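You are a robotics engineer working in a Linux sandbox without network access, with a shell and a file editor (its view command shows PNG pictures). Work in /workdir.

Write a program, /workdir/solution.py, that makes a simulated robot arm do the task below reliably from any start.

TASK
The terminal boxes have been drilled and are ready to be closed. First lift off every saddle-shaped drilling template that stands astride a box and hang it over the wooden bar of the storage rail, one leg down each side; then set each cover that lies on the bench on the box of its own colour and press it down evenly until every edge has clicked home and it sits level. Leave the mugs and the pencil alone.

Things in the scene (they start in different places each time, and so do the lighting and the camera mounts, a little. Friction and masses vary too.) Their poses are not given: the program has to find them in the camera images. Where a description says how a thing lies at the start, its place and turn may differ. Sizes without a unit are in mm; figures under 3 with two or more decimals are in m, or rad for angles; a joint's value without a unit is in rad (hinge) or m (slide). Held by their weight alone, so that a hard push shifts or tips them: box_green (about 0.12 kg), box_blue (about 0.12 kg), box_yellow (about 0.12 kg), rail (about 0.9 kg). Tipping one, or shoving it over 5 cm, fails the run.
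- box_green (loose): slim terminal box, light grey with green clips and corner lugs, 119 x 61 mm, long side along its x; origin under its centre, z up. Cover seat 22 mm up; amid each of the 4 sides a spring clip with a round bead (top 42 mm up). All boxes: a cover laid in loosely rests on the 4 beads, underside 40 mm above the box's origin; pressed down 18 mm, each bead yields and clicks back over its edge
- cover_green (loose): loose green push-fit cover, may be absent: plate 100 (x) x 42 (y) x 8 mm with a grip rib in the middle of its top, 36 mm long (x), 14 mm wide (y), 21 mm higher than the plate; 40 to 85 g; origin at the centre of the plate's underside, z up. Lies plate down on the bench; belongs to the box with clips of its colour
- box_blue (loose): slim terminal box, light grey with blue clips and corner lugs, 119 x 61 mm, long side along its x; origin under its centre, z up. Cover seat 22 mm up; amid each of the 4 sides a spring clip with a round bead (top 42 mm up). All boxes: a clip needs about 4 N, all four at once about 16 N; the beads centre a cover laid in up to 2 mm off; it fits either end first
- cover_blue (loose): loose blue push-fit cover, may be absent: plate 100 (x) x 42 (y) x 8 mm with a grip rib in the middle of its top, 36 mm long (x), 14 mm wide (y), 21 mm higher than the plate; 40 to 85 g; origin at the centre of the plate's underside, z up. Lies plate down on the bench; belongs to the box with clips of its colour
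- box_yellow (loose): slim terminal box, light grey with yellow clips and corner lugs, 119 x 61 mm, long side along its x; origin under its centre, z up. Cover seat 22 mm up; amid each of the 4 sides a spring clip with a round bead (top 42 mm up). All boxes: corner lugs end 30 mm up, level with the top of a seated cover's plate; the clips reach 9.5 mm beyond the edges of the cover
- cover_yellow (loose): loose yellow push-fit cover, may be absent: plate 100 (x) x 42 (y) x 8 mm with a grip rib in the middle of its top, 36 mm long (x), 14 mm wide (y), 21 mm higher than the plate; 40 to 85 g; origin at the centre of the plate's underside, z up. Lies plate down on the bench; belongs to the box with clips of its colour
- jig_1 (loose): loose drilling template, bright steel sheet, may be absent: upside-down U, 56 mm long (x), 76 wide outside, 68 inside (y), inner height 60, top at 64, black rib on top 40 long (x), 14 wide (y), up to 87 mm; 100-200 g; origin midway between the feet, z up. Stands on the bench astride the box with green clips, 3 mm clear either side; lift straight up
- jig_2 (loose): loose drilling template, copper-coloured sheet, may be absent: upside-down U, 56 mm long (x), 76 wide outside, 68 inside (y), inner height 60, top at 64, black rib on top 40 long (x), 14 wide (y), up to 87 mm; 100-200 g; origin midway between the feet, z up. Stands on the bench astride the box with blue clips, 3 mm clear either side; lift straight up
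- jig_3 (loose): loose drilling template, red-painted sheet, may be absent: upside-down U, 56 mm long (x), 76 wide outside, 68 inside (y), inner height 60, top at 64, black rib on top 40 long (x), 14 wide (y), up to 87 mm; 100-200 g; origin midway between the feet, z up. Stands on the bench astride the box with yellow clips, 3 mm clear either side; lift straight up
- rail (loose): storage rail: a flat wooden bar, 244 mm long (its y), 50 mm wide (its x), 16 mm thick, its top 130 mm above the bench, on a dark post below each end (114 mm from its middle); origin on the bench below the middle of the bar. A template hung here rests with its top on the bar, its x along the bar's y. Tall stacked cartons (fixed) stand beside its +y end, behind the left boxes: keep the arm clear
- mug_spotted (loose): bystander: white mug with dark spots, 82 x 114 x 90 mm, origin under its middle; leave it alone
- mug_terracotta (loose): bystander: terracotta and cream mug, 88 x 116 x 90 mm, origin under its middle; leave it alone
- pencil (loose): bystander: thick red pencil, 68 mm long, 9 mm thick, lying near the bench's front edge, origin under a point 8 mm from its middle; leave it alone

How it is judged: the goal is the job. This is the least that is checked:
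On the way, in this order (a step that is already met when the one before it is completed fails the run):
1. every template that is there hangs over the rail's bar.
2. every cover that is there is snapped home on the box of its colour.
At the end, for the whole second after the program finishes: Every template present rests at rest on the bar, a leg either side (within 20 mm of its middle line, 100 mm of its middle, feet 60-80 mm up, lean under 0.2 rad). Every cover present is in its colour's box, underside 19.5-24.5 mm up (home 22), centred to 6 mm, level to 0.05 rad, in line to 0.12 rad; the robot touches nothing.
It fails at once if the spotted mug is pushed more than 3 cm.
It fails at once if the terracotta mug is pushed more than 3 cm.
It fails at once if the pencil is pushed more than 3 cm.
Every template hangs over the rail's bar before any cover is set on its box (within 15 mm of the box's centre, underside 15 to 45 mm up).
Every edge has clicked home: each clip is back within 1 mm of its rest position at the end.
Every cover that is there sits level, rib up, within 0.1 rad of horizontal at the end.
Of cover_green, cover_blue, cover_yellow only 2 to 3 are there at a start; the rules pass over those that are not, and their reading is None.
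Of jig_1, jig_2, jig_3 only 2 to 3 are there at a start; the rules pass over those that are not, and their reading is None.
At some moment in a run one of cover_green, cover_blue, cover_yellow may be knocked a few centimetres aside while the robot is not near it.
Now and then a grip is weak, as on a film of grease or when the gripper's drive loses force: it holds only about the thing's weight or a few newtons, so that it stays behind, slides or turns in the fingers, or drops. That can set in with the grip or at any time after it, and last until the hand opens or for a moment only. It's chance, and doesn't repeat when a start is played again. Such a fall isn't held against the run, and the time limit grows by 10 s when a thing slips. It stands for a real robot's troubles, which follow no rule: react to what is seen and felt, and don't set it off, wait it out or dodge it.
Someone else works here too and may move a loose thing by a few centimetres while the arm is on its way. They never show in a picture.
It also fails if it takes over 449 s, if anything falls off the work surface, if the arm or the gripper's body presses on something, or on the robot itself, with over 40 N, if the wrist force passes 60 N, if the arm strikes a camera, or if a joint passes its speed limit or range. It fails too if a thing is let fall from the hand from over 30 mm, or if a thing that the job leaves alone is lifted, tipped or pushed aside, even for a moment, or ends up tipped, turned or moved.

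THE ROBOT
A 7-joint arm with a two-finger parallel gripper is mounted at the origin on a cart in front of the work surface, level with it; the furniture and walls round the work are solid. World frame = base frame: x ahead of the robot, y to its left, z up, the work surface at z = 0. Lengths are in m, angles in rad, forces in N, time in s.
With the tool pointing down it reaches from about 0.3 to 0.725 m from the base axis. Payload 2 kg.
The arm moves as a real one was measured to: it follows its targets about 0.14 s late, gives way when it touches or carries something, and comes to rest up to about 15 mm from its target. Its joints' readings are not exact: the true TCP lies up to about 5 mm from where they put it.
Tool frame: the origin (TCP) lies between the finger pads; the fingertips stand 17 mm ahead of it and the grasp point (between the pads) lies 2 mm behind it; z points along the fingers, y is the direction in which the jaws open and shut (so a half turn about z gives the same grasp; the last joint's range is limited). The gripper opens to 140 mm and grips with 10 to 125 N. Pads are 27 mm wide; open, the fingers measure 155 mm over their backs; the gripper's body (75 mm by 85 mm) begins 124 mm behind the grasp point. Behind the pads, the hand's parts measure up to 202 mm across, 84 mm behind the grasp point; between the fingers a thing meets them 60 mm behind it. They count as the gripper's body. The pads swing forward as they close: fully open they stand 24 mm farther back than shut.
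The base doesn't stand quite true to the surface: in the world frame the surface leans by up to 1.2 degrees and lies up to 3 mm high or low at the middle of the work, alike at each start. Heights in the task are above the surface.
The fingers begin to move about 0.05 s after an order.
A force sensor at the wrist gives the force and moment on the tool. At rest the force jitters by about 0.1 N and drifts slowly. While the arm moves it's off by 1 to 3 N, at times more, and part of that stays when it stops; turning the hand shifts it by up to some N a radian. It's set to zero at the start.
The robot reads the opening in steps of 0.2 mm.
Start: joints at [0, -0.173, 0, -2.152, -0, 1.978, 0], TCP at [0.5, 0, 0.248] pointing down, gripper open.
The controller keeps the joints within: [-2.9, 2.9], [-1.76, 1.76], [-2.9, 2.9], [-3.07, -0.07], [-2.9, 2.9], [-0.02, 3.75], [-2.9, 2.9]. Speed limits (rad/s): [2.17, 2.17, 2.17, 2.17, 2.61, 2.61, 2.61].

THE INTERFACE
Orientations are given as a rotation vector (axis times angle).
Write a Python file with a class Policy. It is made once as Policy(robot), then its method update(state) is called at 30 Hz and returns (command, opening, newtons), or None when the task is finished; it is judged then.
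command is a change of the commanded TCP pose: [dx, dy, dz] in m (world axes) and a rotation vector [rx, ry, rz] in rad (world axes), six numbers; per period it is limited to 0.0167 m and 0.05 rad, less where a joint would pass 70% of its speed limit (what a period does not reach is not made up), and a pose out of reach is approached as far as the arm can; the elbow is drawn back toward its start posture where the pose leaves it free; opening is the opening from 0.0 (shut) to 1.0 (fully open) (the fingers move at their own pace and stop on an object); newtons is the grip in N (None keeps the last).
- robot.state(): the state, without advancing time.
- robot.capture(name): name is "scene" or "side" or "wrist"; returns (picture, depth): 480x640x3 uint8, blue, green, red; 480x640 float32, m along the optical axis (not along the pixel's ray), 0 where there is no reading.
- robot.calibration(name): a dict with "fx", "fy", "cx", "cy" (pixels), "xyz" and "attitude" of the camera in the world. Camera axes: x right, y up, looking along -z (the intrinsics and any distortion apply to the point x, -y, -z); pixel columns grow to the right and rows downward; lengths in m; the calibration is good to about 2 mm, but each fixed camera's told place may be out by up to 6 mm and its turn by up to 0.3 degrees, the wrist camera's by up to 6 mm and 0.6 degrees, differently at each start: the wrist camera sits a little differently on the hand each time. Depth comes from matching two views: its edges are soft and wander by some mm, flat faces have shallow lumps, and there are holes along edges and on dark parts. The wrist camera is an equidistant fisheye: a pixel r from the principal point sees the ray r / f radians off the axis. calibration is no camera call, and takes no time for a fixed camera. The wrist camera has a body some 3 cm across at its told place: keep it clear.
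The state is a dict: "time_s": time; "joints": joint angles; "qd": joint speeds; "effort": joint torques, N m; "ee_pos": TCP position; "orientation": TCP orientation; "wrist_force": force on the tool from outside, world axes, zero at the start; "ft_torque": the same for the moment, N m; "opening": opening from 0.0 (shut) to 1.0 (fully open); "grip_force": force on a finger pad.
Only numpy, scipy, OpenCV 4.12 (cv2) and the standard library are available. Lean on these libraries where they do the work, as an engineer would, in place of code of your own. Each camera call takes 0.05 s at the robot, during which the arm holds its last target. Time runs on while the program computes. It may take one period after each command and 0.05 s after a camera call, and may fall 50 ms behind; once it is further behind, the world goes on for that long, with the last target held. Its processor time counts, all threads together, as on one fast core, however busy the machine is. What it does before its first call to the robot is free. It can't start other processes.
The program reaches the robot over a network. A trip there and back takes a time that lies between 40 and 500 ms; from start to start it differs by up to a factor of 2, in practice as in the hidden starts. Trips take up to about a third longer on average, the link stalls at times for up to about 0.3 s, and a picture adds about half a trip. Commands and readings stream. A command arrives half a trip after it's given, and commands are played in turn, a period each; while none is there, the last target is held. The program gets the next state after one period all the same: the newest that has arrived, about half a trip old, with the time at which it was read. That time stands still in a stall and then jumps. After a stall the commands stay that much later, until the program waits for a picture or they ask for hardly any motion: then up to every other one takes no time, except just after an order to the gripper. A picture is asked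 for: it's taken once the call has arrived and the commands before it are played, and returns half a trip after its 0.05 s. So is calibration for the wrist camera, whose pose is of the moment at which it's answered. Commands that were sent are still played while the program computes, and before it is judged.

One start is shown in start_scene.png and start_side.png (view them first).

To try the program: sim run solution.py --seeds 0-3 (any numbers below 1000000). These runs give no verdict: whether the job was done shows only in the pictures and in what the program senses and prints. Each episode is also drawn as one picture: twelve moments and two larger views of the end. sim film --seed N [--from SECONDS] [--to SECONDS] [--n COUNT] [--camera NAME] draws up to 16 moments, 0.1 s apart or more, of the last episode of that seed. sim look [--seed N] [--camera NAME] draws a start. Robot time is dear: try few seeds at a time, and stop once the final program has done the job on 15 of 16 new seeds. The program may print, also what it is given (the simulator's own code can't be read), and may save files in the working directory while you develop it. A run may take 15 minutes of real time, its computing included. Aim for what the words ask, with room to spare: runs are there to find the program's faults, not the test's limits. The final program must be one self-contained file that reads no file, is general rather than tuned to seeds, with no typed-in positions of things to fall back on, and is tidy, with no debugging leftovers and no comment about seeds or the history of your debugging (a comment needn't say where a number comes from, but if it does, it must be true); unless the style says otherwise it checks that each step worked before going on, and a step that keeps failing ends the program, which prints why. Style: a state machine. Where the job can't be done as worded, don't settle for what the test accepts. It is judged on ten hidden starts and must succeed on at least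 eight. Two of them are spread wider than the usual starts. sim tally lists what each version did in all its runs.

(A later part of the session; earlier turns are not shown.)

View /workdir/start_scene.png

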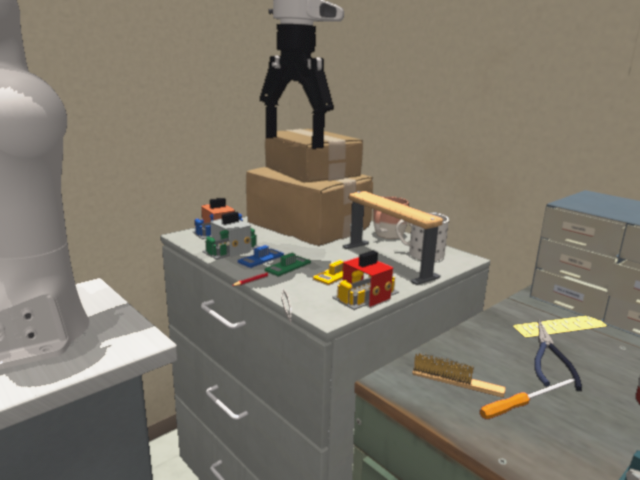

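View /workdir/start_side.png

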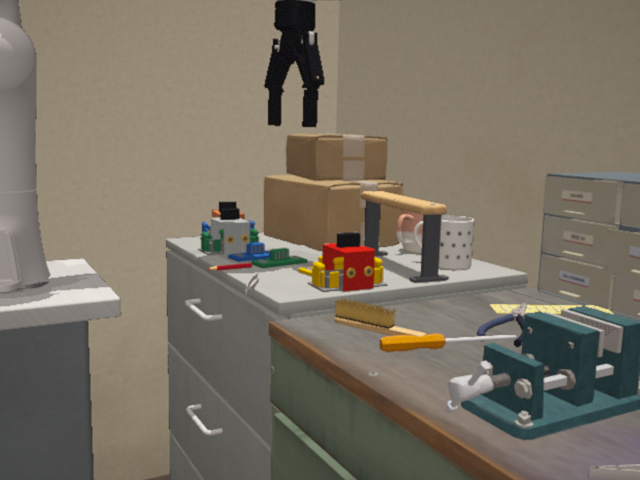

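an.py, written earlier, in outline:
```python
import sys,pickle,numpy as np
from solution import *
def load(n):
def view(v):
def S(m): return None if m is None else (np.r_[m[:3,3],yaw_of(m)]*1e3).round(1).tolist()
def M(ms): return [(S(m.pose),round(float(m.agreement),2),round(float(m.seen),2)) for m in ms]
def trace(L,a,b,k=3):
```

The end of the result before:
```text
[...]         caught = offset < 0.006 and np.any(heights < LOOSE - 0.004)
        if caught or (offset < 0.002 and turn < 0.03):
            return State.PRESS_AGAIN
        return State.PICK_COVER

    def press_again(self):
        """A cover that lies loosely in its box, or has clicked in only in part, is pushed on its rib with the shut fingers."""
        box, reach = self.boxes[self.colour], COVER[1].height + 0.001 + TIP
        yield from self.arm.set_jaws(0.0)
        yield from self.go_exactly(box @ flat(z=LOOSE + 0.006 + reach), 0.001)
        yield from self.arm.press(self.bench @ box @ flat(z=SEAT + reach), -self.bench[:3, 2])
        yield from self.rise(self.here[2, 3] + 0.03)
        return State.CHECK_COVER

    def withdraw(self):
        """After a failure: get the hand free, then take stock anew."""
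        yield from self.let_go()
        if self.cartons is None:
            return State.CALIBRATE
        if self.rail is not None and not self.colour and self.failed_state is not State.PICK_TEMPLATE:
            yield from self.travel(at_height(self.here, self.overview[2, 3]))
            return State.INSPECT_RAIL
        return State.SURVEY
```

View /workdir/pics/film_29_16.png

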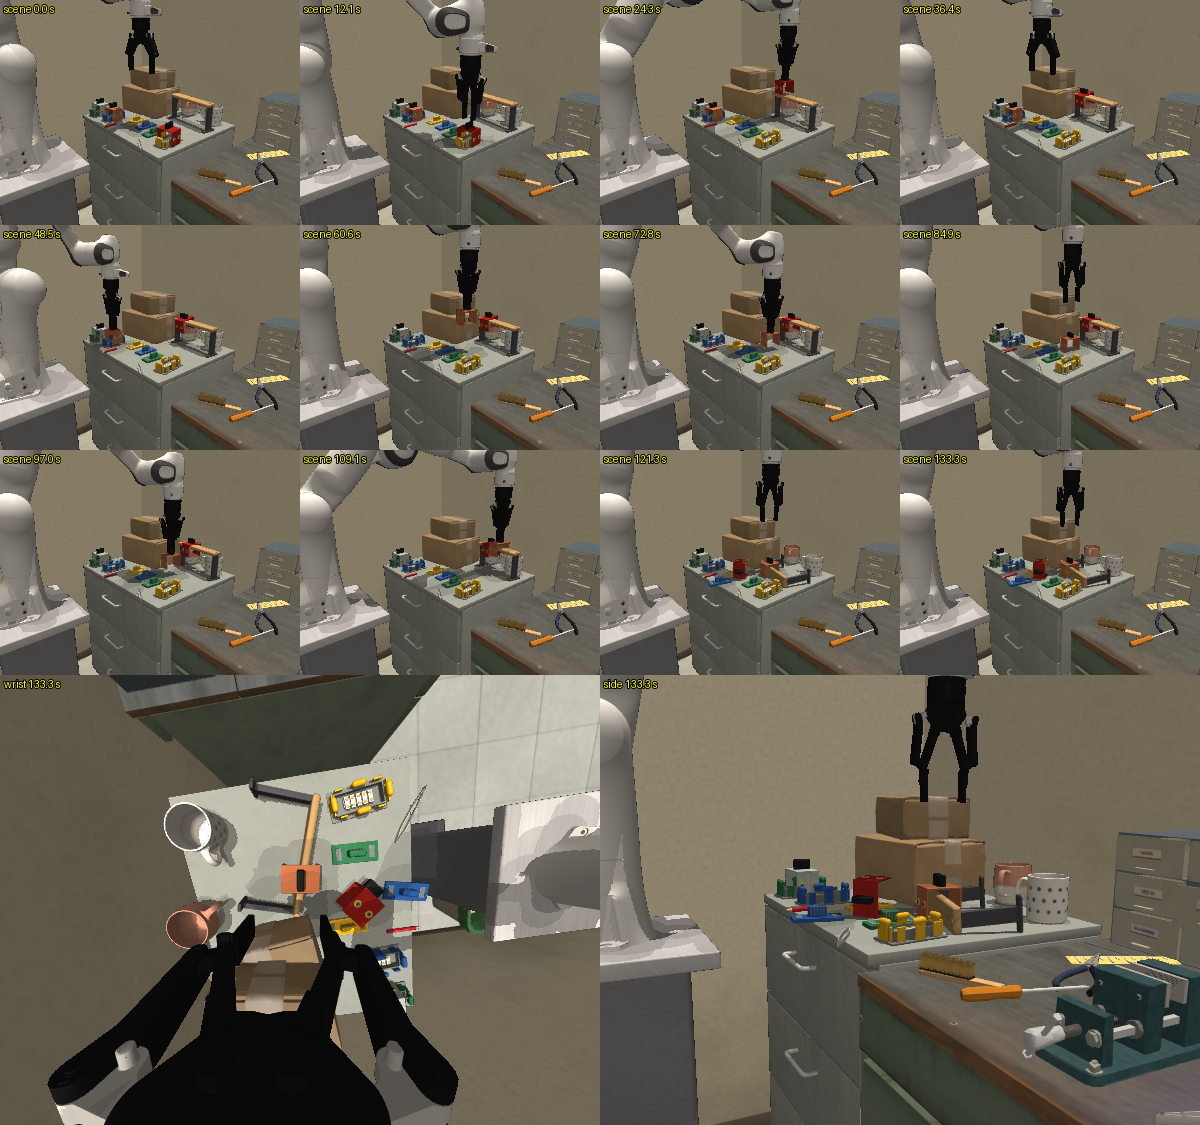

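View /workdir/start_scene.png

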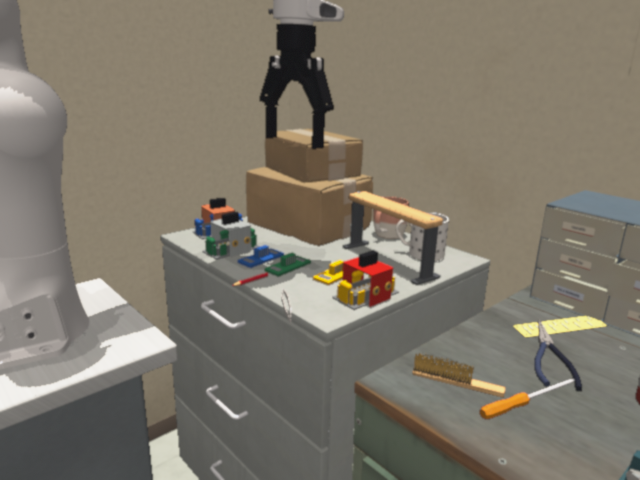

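```bash
cd /workdir && cat > m1.py <<'E'
from an import *
rows=[]
for n in (531546,243750,458240):
    L,V,T=load(n)
    vs=[v for v in V if v['last'].startswith('HANG') or v['last'].startswith('INSPECT')][:3]
    row=[];row2=[]
    for v in vs:
        w,s=view(v); rail=v['rail']
        m=s.search(BAR,near=rail)[0]; r=facing(m.pose,np.pi/2)
        p=transform(inv(r),s.points[w.valid])
        k=(p[:,2]>0.06)&(p[:,2]<0.108)
        im=np.zeros((240,640,3),np.uint8)
        q=p[k]; u=(q[:,0]*2000+320).astype(int); vv=(q[:,1]*2000+200).astype(int); ok=(u>=0)&(u<640)&(vv>=0)&(vv<240)
        im[vv[ok],u[ok]]=cv2.applyColorMap(np.uint8((q[ok,2]-.06)/.05*255)[:,None],cv2.COLORMAP_JET)[:,0]
        for y in (-25,-34,-38): cv2.line(im,(76,200+2*y),(564,200+2*y),(90,90,90),1)
        print(n,v['t'],v['last'],S(r),(transform(inv(r),s.eye[:3,3])*1e3).round(),round(m.agreement,2))
        row.append(np.vstack([v['im'],im]))
    rows.append(np.hstack(row))
cv2.imwrite('pics/a.png',np.vstack(rows[:2]))
E
python3 m1.py; python3 - <<'E'
import sys; sys.path.insert(0,'/workdir')
import os; os.chdir('/workdir')
from an import *
L,V,T=load(531546)
for t in T: print(t)
trace(L,24,31,3)
E
```

View /workdir/pics/a.png

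```text
531546 21.8917 HANG_TEMPLATE [710.1, -134.7, 0.0, 1488.3] [-45.0 176.0 430.0] 0.97
531546 24.825 HANG_TEMPLATE [712.4, -132.7, 0.0, 1484.6] [-17.0  14.0 425.0] 0.97
531546 32.7917 INSPECT_RAIL [710.3, -133.9, 0.0, 1494.7] [-16.0 155.0 470.0] 0.95
243750 23.2333 HANG_TEMPLATE [668.4, -129.0, 0.0, 1739.7] [-43.0 159.0 429.0] 0.98
243750 25.9583 HANG_TEMPLATE [670.4, -127.0, 0.0, 1739.1] [-12.0  19.0 426.0] 0.95
243750 34.175 INSPECT_RAIL [668.8, -127.3, 0.0, 1740.0] [-15.0 160.0 468.0] 0.96
458240 23.025 HANG_TEMPLATE [673.9, -136.6, 0.0, 1433.9] [-49.0 153.0 432.0] 0.95
458240 25.8167 HANG_TEMPLATE [676.8, -135.6, 0.0, 1445.0] [-52.0  12.0 429.0] 0.93
458240 33.8 INSPECT_RAIL [673.5, -137.1, 0.0, 1437.1] [-19.0 153.0 471.0] 0.91
(1.1, 'CALIBRATE')
(3.9667, 'SURVEY')
(5.9833, 'PICK_TEMPLATE')
(17.3417, 'CARRY_TEMPLATE')
(20.7667, 'HANG_TEMPLATE')
(30.5167, 'INSPECT_RAIL')
(32.7917, '0 of 3 templates hang on the bar')
(35.0333, 'SURVEY')
(37.375, 'PICK_TEMPLATE')
(49.1417, 'CARRY_TEMPLATE')
(54.225, 'HANG_TEMPLATE')
(57.9083, 'the bar is not where it was seen')
(63.0, 'the bar is not where it was seen')
(68.025, 'the bar is not where it was seen')
(69.0583, 'HANG_TEMPLATE failed: the template does not go over the bar')
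(69.0583, 'WITHDRAW')
(75.825, 'INSPECT_RAIL')
(77.3667, '1 of 3 templates hang on the bar')
(79.4833, 'SURVEY')
(81.5917, 'PICK_TEMPLATE')
(96.1667, 'CARRY_TEMPLATE')
(98.8333, 'HANG_TEMPLATE')
(109.3917, 'the bar is not where it was seen')
(111.675, 'HANG_TEMPLATE failed: the rail is not seen')
(111.675, 'WITHDRAW')
(118.6167, 'INSPECT_RAIL')
(120.125, 'INSPECT_RAIL failed: the rail is not seen')
(120.125, 'WITHDRAW')
(121.2, 'INSPECT_RAIL')
(122.6333, 'INSPECT_RAIL failed: the rail is not seen')
(122.6333, 'WITHDRAW')
(123.7083, 'INSPECT_RAIL')
(125.1417, 'INSPECT_RAIL failed: the rail is not seen')
(125.1417, 'WITHDRAW')
(126.2417, 'INSPECT_RAIL')
(127.6833, 'INSPECT_RAIL failed: the rail is not seen')
(127.6833, 'WITHDRAW')
(128.7833, 'INSPECT_RAIL')
(130.225, 'INSPECT_RAIL failed: the rail is not seen')
(130.225, 'WITHDRAW')
(131.75, 'giving up at INSPECT_RAIL: the rail is not seen')
 24.00 p [716.3 -64.2 219.6] err [ -0.2  -3.2   9.5 -16.7  -6.5  -2.6] bias [ 0.0 -0.0  0.0  0.0 -0.0  0.0] F [ 3.0  2.6 -1.4] gap 10.9 61
 24.10 p [717.3 -64.7 220.1] err [ -1.2  -2.8   9.0 -15.9  -5.7  -2.2] bias [ 0.0 -0.0  0.0  0.0 -0.0  0.0] F [ 2.4  3.0 -1.9] gap 10.9 61
 24.20 p [717.6 -65.1 221.1] err [ -1.6  -2.3   8.0 -14.9  -4.7  -1.7] bias [ 0.0 -0.0  0.0  0.0 -0.0  0.0] F [ 2.7  2.6 -1.1] gap 10.9 61
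 24.30 p [717.8 -65.3 221.5] err [ -1.8  -2.1   7.6 -14.1  -4.0  -1.6] bias [ 0.0 -0.0  0.0  0.0 -0.0  0.0] F [ 2.8  2.7 -1.0] gap 10.9 61
 24.40 p [717.9 -65.5 221.5] err [ -1.6  -1.8   7.1 -13.3  -4.0  -1.5] bias [-0.1 -0.1  0.2 -0.2 -0.1 -0.1] F [ 2.7  2.8 -1.4] gap 10.9 61
 25.01 p [717.8 -66.0 221.5] err [ 0.2  0.0  3.1 -9.6 -4.5 -1.2] bias [-0.3 -0.2  0.7 -0.6 -0.3 -0.2] F [ 2.6  2.8 -1.5] gap 10.9 61
 25.12 p [717.8 -66.1 221.5] err [ 0.4  0.2  2.6 -9.4 -4.5 -1.2] bias [-0.5 -0.4  1.2 -1.1 -0.4 -0.4] F [ 2.6  2.8 -1.3] gap 10.9 61
 25.21 p [717.8 -66.1 221.5] err [ 0.4  0.2  2.6 -9.4 -4.5 -1.2] bias [-0.8 -0.6  1.7 -1.6 -0.6 -0.5] F [ 2.6  2.9 -1.4] gap 10.9 61
 25.30 p [717.8 -66.0 221.4] err [ 0.4  0.2  2.7 -9.2 -4.6 -1.3] bias [-1.0 -0.8  2.2 -2.0 -0.8 -0.7] F [ 2.3  2.9 -1.2] gap 10.9 61
 25.42 p [718.3 -65.6 220.7] err [-0.1 -0.3  3.4 -8.9 -4.1 -1.9] bias [-1.2 -0.9  2.7 -2.5 -1.0 -0.9] F [ 2.3  2.4 -1.6] gap 10.9 61
 25.51 p [718.4 -65.2 220.4] err [-0.2 -0.7  3.7 -8.3 -4.4 -2.1] bias [-1.2 -1.0  3.2 -2.8 -1.2 -1.1] F [ 2.5  2.7 -1.1] gap 10.9 61
 25.62 p [718.4 -65.1 220.4] err [-0.2 -0.8  3.7 -7.7 -4.5 -2.4] bias [-1.2 -1.1  3.7 -3.2 -1.4 -1.4] F [ 2.5  2.8 -1.1] gap 10.9 61
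 25.72 p [718.2 -65.2 220.1] err [ 0.0 -0.7  4.0 -7.1 -5.1 -2.3] bias [-1.2 -1.2  4.2 -3.5 -1.6 -1.7] F [ 2.5  2.7 -1.0] gap 10.9 61
 25.81 p [717.9 -65.4 219.8] err [ 0.3 -0.5  4.3 -6.7 -5.9 -2.0] bias [-1.2 -1.2  4.7 -3.8 -1.9 -2.0] F [ 2.2  2.8 -1.6] gap 10.9 61
 25.91 p [717.9 -65.7 219.8] err [ 0.3 -0.2  4.3 -6.1 -5.8 -1.7] bias [-1.2 -1.3  5.2 -4.1 -2.1 -2.2] F [ 2.5  2.8 -1.5] gap 10.9 61
 26.02 p [717.9 -65.9 219.9] err [ 0.3  0.0  4.2 -5.5 -5.7 -1.5] bias [-1.1 -1.3  5.7 -4.4 -2.4 -2.4] F [ 2.7  2.8 -1.5] gap 10.9 61
 26.12 p [717.9 -66.1 220.2] err [ 0.2  0.2  3.9 -4.9 -5.3 -1.3] bias [-1.1 -1.3  6.2 -4.6 -2.6 -2.6] F [ 2.6  3.1 -1.6] gap 10.9 61
 26.20 p [718.0 -66.3 220.7] err [ 0.2  0.4  3.4 -4.4 -4.8 -1.2] bias [-1.1 -1.2  6.6 -4.8 -2.8 -2.7] F [ 3.1  2.8 -1.7] gap 10.9 61
 26.32 p [718.1 -66.4 221.4] err [ 0.1  0.5  2.0 -3.8 -3.9 -1.1] bias [-1.0 -1.2  6.9 -5.0 -3.0 -2.9] F [ 3.2  2.9 -1.6] gap 10.9 61
 26.42 p [718.2 -66.5 222.0] err [ 0.0  0.6 -0.8 -3.2 -3.1 -0.9] bias [-1.0 -1.1  6.9 -5.1 -3.2 -3.0] F [ 2.7  3.1 -1.8] gap 10.9 61
 26.52 p [718.3 -66.5 222.5] err [-0.1  0.7 -3.6 -2.7 -2.3 -0.7] bias [-1.0 -1.0  6.9 -5.3 -3.3 -3.1] F [ 2.7  2.8 -1.9] gap 10.9 61
 26.62 p [718.4 -66.5 222.9] err [-0.2  0.7 -6.1 -2.2 -1.7 -0.6] bias [-1.1 -0.9  6.9 -5.4 -3.4 -3.2] F [ 2.7  2.9 -1.8] gap 10.9 61
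 26.71 p [718.4 -66.5 222.9] err [-0.2  0.7 -8.3 -1.9 -1.7 -0.4] bias [-1.1 -0.9  6.9 -5.5 -3.5 -3.3] F [ 2.7  3.0 -1.5] gap 10.9 61
 26.80 p [718.5 -66.4 221.9] err [-0.3  0.6 -9.5 -1.6 -1.7 -0.2] bias [-1.1 -0.8  6.9 -5.5 -3.5 -3.3] F [ 3.3  3.1 -1.2] gap 10.9 61
 26.91 p [718.5 -66.2 219.7] err [-0.4  0.5 -9.6 -1.2 -1.6 -0.3] bias [-1.2 -0.7  6.9 -5.6 -3.6 -3.3] F [ 3.5  3.1 -1.0] gap 10.9 61
 27.00 p [718.5 -66.2 217.5] err [-0.3  0.5 -9.5 -0.9 -1.8 -0.1] bias [-1.2 -0.7  6.9 -5.6 -3.7 -3.3] F [ 2.6  2.6 -1.2] gap 10.9 61
 27.11 p [718.4 -66.1 214.8] err [-0.2  0.4 -9.0 -0.6 -2.0 -0.1] bias [-1.2 -0.6  6.9 -5.7 -3.8 -3.4] F [ 2.7  2.9 -1.0] gap 10.9 61
 27.21 p [718.4 -66.0 212.4] err [-0.2  0.4 -8.8 -0.4 -2.1 -0.1] bias [-1.3 -0.6  6.9 -5.7 -3.9 -3.4] F [ 2.5  2.4 -1.4] gap 10.9 61
 27.32 p [718.4 -66.0 209.9] err [ -0.2   0.4 -11.4  -0.1  -2.0  -0.1] bias [-1.3 -0.6  6.9 -5.7 -4.0 -3.4] F [ 2.2  3.2 -1.4] gap 10.9 61
 27.40 p [718.4 -66.1 208.1] err [ -0.2   0.5 -14.6   0.2  -1.9  -0.0] bias [-1.3 -0.5  6.9 -5.7 -4.0 -3.4] F [ 2.1  3.0 -1.3] gap 10.9 61
 27.52 p [718.4 -66.0 205.5] err [ -0.2   0.5 -17.0   0.5  -1.8  -0.1] bias [-1.3 -0.5  6.9 -5.7 -4.1 -3.4] F [ 3.0  3.2 -1.3] gap 10.9 61
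 27.61 p [718.4 -66.0 203.4] err [ -0.3   0.5 -19.8   0.6  -1.4  -0.1] bias [-1.4 -0.5  6.9 -5.6 -4.2 -3.4] F [ 2.8  3.1 -1.0] gap 10.9 61
 27.72 p [718.6 -66.0 199.6] err [ -0.4   0.6 -21.1   1.0  -0.4  -0.1] bias [-1.4 -0.4  6.9 -5.6 -4.2 -3.4] F [ 2.5  3.5 -0.8] gap 10.9 61
 27.82 p [718.4 -65.9 195.0] err [ -0.2   0.6 -21.4   1.1  -0.3  -0.1] bias [-1.5 -0.4  6.9 -5.6 -4.2 -3.4] F [ 3.3  3.2 -1.4] gap 10.9 61
 27.90 p [718.1 -65.9 190.9] err [  0.1   0.6 -22.3   1.3  -0.4  -0.1] bias [-1.5 -0.3  6.9 -5.5 -4.3 -3.4] F [ 3.0  2.8 -1.1] gap 10.9 61
 28.01 p [717.6 -65.8 185.4] err [  0.6   0.5 -21.0   1.4  -0.7  -0.1] bias [-1.4 -0.3  6.9 -5.4 -4.3 -3.4] F [ 2.0  3.2 -1.3] gap 10.9 61
 28.12 p [717.1 -65.7 180.1] err [  1.1   0.5 -18.8   1.6  -1.0  -0.1] bias [-1.3 -0.3  6.9 -5.4 -4.3 -3.5] F [ 2.7  3.1 -2.8] gap 10.9 61
 28.22 p [717.0 -65.7 175.3] err [  1.1   0.4 -16.2   1.7  -0.9  -0.1] bias [-1.1 -0.2  6.9 -5.3 -4.4 -3.5] F [ 2.5  2.1 -1.7] gap 10.9 61
 28.32 p [717.2 -65.7 170.0] err [  0.9   0.4 -12.5   1.7  -0.9  -0.1] bias [-1.0 -0.2  6.9 -5.2 -4.4 -3.5] F [ 2.7  3.6 -0.5] gap 10.9 61
 28.42 p [717.3 -65.6 165.1] err [ 0.8  0.4 -8.9  1.8 -1.2 -0.2] bias [-0.9 -0.1  6.9 -5.1 -4.5 -3.5] F [1.2 2.3 1.8] gap 10.9 61
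 28.51 p [717.8 -66.2 164.0] err [ 0.4  1.0 -8.6  2.5  0.3  0.5] bias [-0.8 -0.0  6.9 -5.0 -4.5 -3.5] F [1.8 2.6 2.7] gap 10.9 61
 28.62 p [718.3 -66.2 164.1] err [-0.2  1.0 -9.3  2.7  2.0  0.5] bias [-0.8  0.1  6.9 -4.9 -4.4 -3.4] F [1.8 2.6 2.7] gap 10.9 61
 28.72 p [718.7 -66.2 164.1] err [-0.6  1.0 -9.8  2.8  3.2  0.4] bias [-0.9  0.2  6.9 -4.8 -4.3 -3.4] F [1.8 2.7 3.1] gap 10.9 61
 28.81 p [719.0 -66.2 164.0] err [ -0.8   1.0 -10.2   2.9   4.1   0.4] bias [-1.0  0.3  6.9 -4.7 -4.1 -3.3] F [1.6 2.9 3.8] gap 10.9 61
 28.92 p [719.1 -66.3 163.8] err [ -0.9   1.2 -10.5   3.1   4.5   0.5] bias [-1.1  0.5  6.9 -4.5 -3.9 -3.2] F [1.7 2.6 3.6] gap 10.9 61
 29.02 p [719.1 -66.5 163.7] err [ -1.0   1.3 -10.9   3.2   4.8   0.7] bias [-1.2  0.6  6.9 -4.4 -3.7 -3.2] F [1.2 2.5 4.3] gap 10.9 61
 29.12 p [719.1 -66.6 163.7] err [ -1.0   1.4 -11.2   3.3   4.7   0.8] bias [-1.3  0.8  6.9 -4.3 -3.5 -3.1] F [1.1 2.5 4.9] gap 10.9 61
 29.21 p [719.1 -66.5 163.6] err [ -1.0   1.4 -11.2   3.3   4.7   0.7] bias [-1.5  1.0  6.9 -4.1 -3.3 -3.0] F [1.3 2.6 4.6] gap 10.9 61
 29.32 p [719.2 -66.6 163.4] err [ -1.1   1.4 -10.9   3.4   5.3   0.8] bias [-1.6  1.2  6.9 -4.0 -3.0 -2.9] F [1.0 2.6 5.2] gap 10.9 61
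 29.42 p [719.2 -66.6 163.4] err [ -1.1   1.5 -10.9   3.5   5.2   0.9] bias [-1.7  1.3  6.9 -3.8 -2.8 -2.8] F [0.8 2.3 5.4] gap 10.9 61
 29.52 p [719.2 -66.7 163.4] err [ -1.1   1.5 -10.9   3.5   5.3   0.9] bias [-1.9  1.5  6.9 -3.6 -2.6 -2.7] F [0.9 2.4 5.5] gap 10.9 61
 29.62 p [719.2 -66.6 163.4] err [-1.1  1.4 -0.0  3.5  5.2  0.8] bias [-1.9  1.5 -4.0 -3.6 -2.6 -2.7] F [0.8 2.4 5.5] gap 10.9 61
 29.71 p [719.2 -66.5 163.3] err [-1.1  1.3  0.0  3.5  5.2  0.7] bias [-1.9  1.5 -4.0 -3.6 -2.6 -2.7] F [0.9 2.3 5.8] gap 10.9 61
 29.82 p [719.3 -66.5 163.4] err [-1.1  1.3 -0.0  3.6  5.3  0.7] bias [-1.9  1.5 -4.0 -3.6 -2.6 -2.7] F [0.7 2.3 5.9] gap 10.9 61
 29.92 p [719.0 -66.3 162.6] err [-0.9  1.1  0.8  3.5  4.8  0.3] bias [-1.9  1.5 -4.0 -3.6 -2.6 -2.7] F [3.0 3.1 0.8] gap 23.0 0
 30.02 p [717.5 -65.3 159.0] err [ 0.6  0.2  6.0  3.3  1.5 -0.5] bias [-1.9  1.5 -4.0 -3.6 -2.6 -2.7] F [2.1 1.8 4.1] gap 39.8 3
 30.11 p [717.7 -65.3 158.7] err [ 0.5  0.1 14.0  3.6  2.1 -0.3] bias [-1.9  1.5 -4.0 -3.6 -2.6 -2.7] F [1.9 2.4 3.4] gap 40.0 2
 30.22 p [717.7 -65.4 158.7] err [ 0.4  0.0 25.6  3.7  2.2 -0.2] bias [-1.9  1.5 -4.0 -3.6 -2.6 -2.7] F [1.8 2.4 3.4] gap 40.0 2
 30.32 p [717.7 -65.3 158.8] err [ 0.4 -0.2 37.2  3.6  2.3 -0.3] bias [-1.9  1.5 -4.0 -3.6 -2.6 -2.7] F [1.8 2.2 3.2] gap 40.0 2
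 30.42 p [717.7 -65.3 159.5] err [ 0.5 -0.3 44.2  3.7  2.3 -0.4] bias [-1.9  1.5 -4.0 -3.6 -2.5 -2.7] F [2.1 2.7 0.3] gap 40.0 0
 30.52 p [717.2 -65.0 162.5] err [ 0.5 -0.6 42.9  3.5  0.2 -0.7] bias [-1.8  1.5 -4.0 -3.5 -2.5 -2.7] F [1.7 2.5 0.0] gap 40.0 0
 30.62 p [716.9 -64.9 170.3] err [-5.3 -0.5 37.9  3.4 -1.9 -0.9] bias [-1.7  1.5 -3.8 -3.3 -2.4 -2.6] F [ 1.9  0.7 -0.4] gap 40.0 0
 30.71 p [716.8 -64.9 180.9] err [-18.1  -0.0  33.0   3.4  -1.8  -0.9] bias [-1.6  1.3 -3.4 -3.0 -2.2 -2.4] F [2.6 1.4 0.1] gap 40.0 0
 30.82 p [717.0 -65.1 193.2] err [-36.6   0.7  28.8   3.8   0.9  -0.9] bias [-1.3  1.1 -2.9 -2.6 -1.8 -2.0] F [2.5 1.9 1.7] gap 40.0 0
 30.92 p [717.6 -65.1 199.3] err [-58.9   1.5  32.4   4.5   7.2  -0.9] bias [-1.1  0.9 -2.3 -2.0 -1.5 -1.6] F [2.3 2.2 0.7] gap 58.8 0
```

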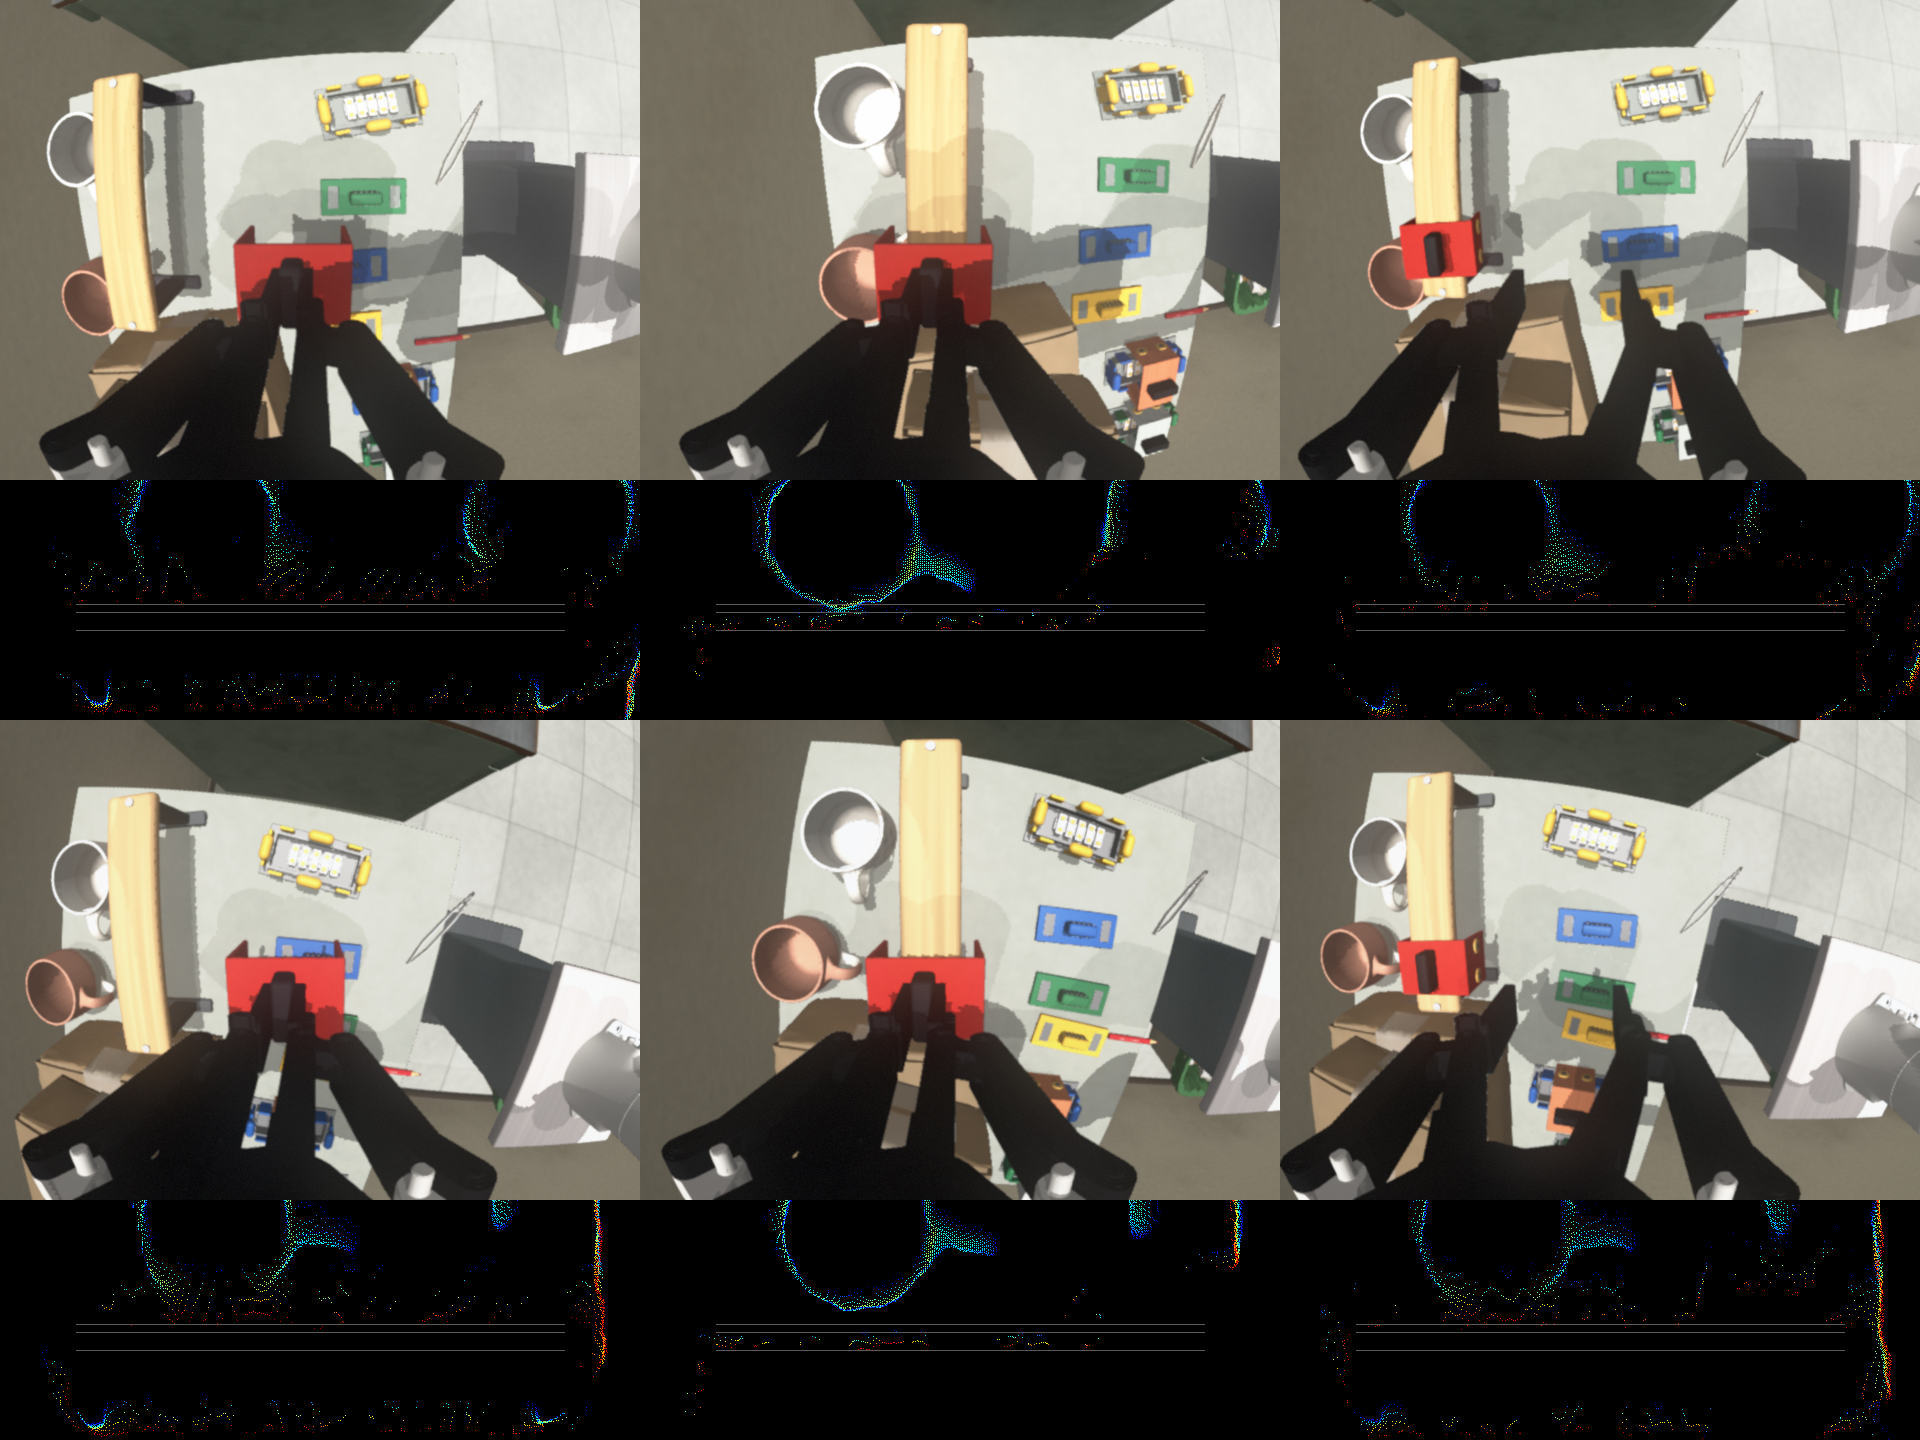

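```bash
cd /workdir && cat > m2.py <<'E'
from an import *
for n in (531546,243750,458240,87234,593887,325444,284023):
    L,V,T=load(n)
    out=[]
    for (t0,a),(t1,b) in zip(T,T[1:]):
        if a=='HANG_TEMPLATE' and b=='INSPECT_RAIL':
            v=[v for v in V if t0<v['t']<t1][-1]; w,s=view(v); held=find_held(w,TEMPLATE)
            ls=[l for l in L if t0<l[0]['time_s']<t1 and l[3]==0]
            h=inv(v['bench'])@hand_pose(ls[-1][0])@held
            f0=[l for l in ls if l[0]['time_s']>v['t']][0][0]['wrist_force'][2]
            out.append((round(h[2,3]*1e3,1),round(ls[-1][0]['wrist_force'][2]-f0,1),round(ls[-1][2][2]*1e3,1)))
    print(n,[tuple(map(float,o)) for o in out])
E
python3 m2.py; cp solution.py sol_before_mugs.py
```

```text
531546 [(79.4, 6.8, 6.9)]
243750 [(69.9, 0.9, 6.7), (70.0, 0.7, 6.5), (70.1, 0.8, 6.6)]
458240 [(69.5, 0.2, 6.7), (69.4, -0.1, 6.6)]
87234 [(70.0, 0.8, 6.3), (70.2, 0.6, 5.5), (70.0, 0.5, 6.4)]
593887 [(69.7, 1.3, 6.7), (70.0, 0.8, 6.5)]
325444 [(69.2, -0.6, 6.6), (69.3, 0.4, 6.7)]
284023 [(69.4, -0.1, 6.3), (69.3, -0.1, 5.7), (69.4, 0.2, 7.0)]
```

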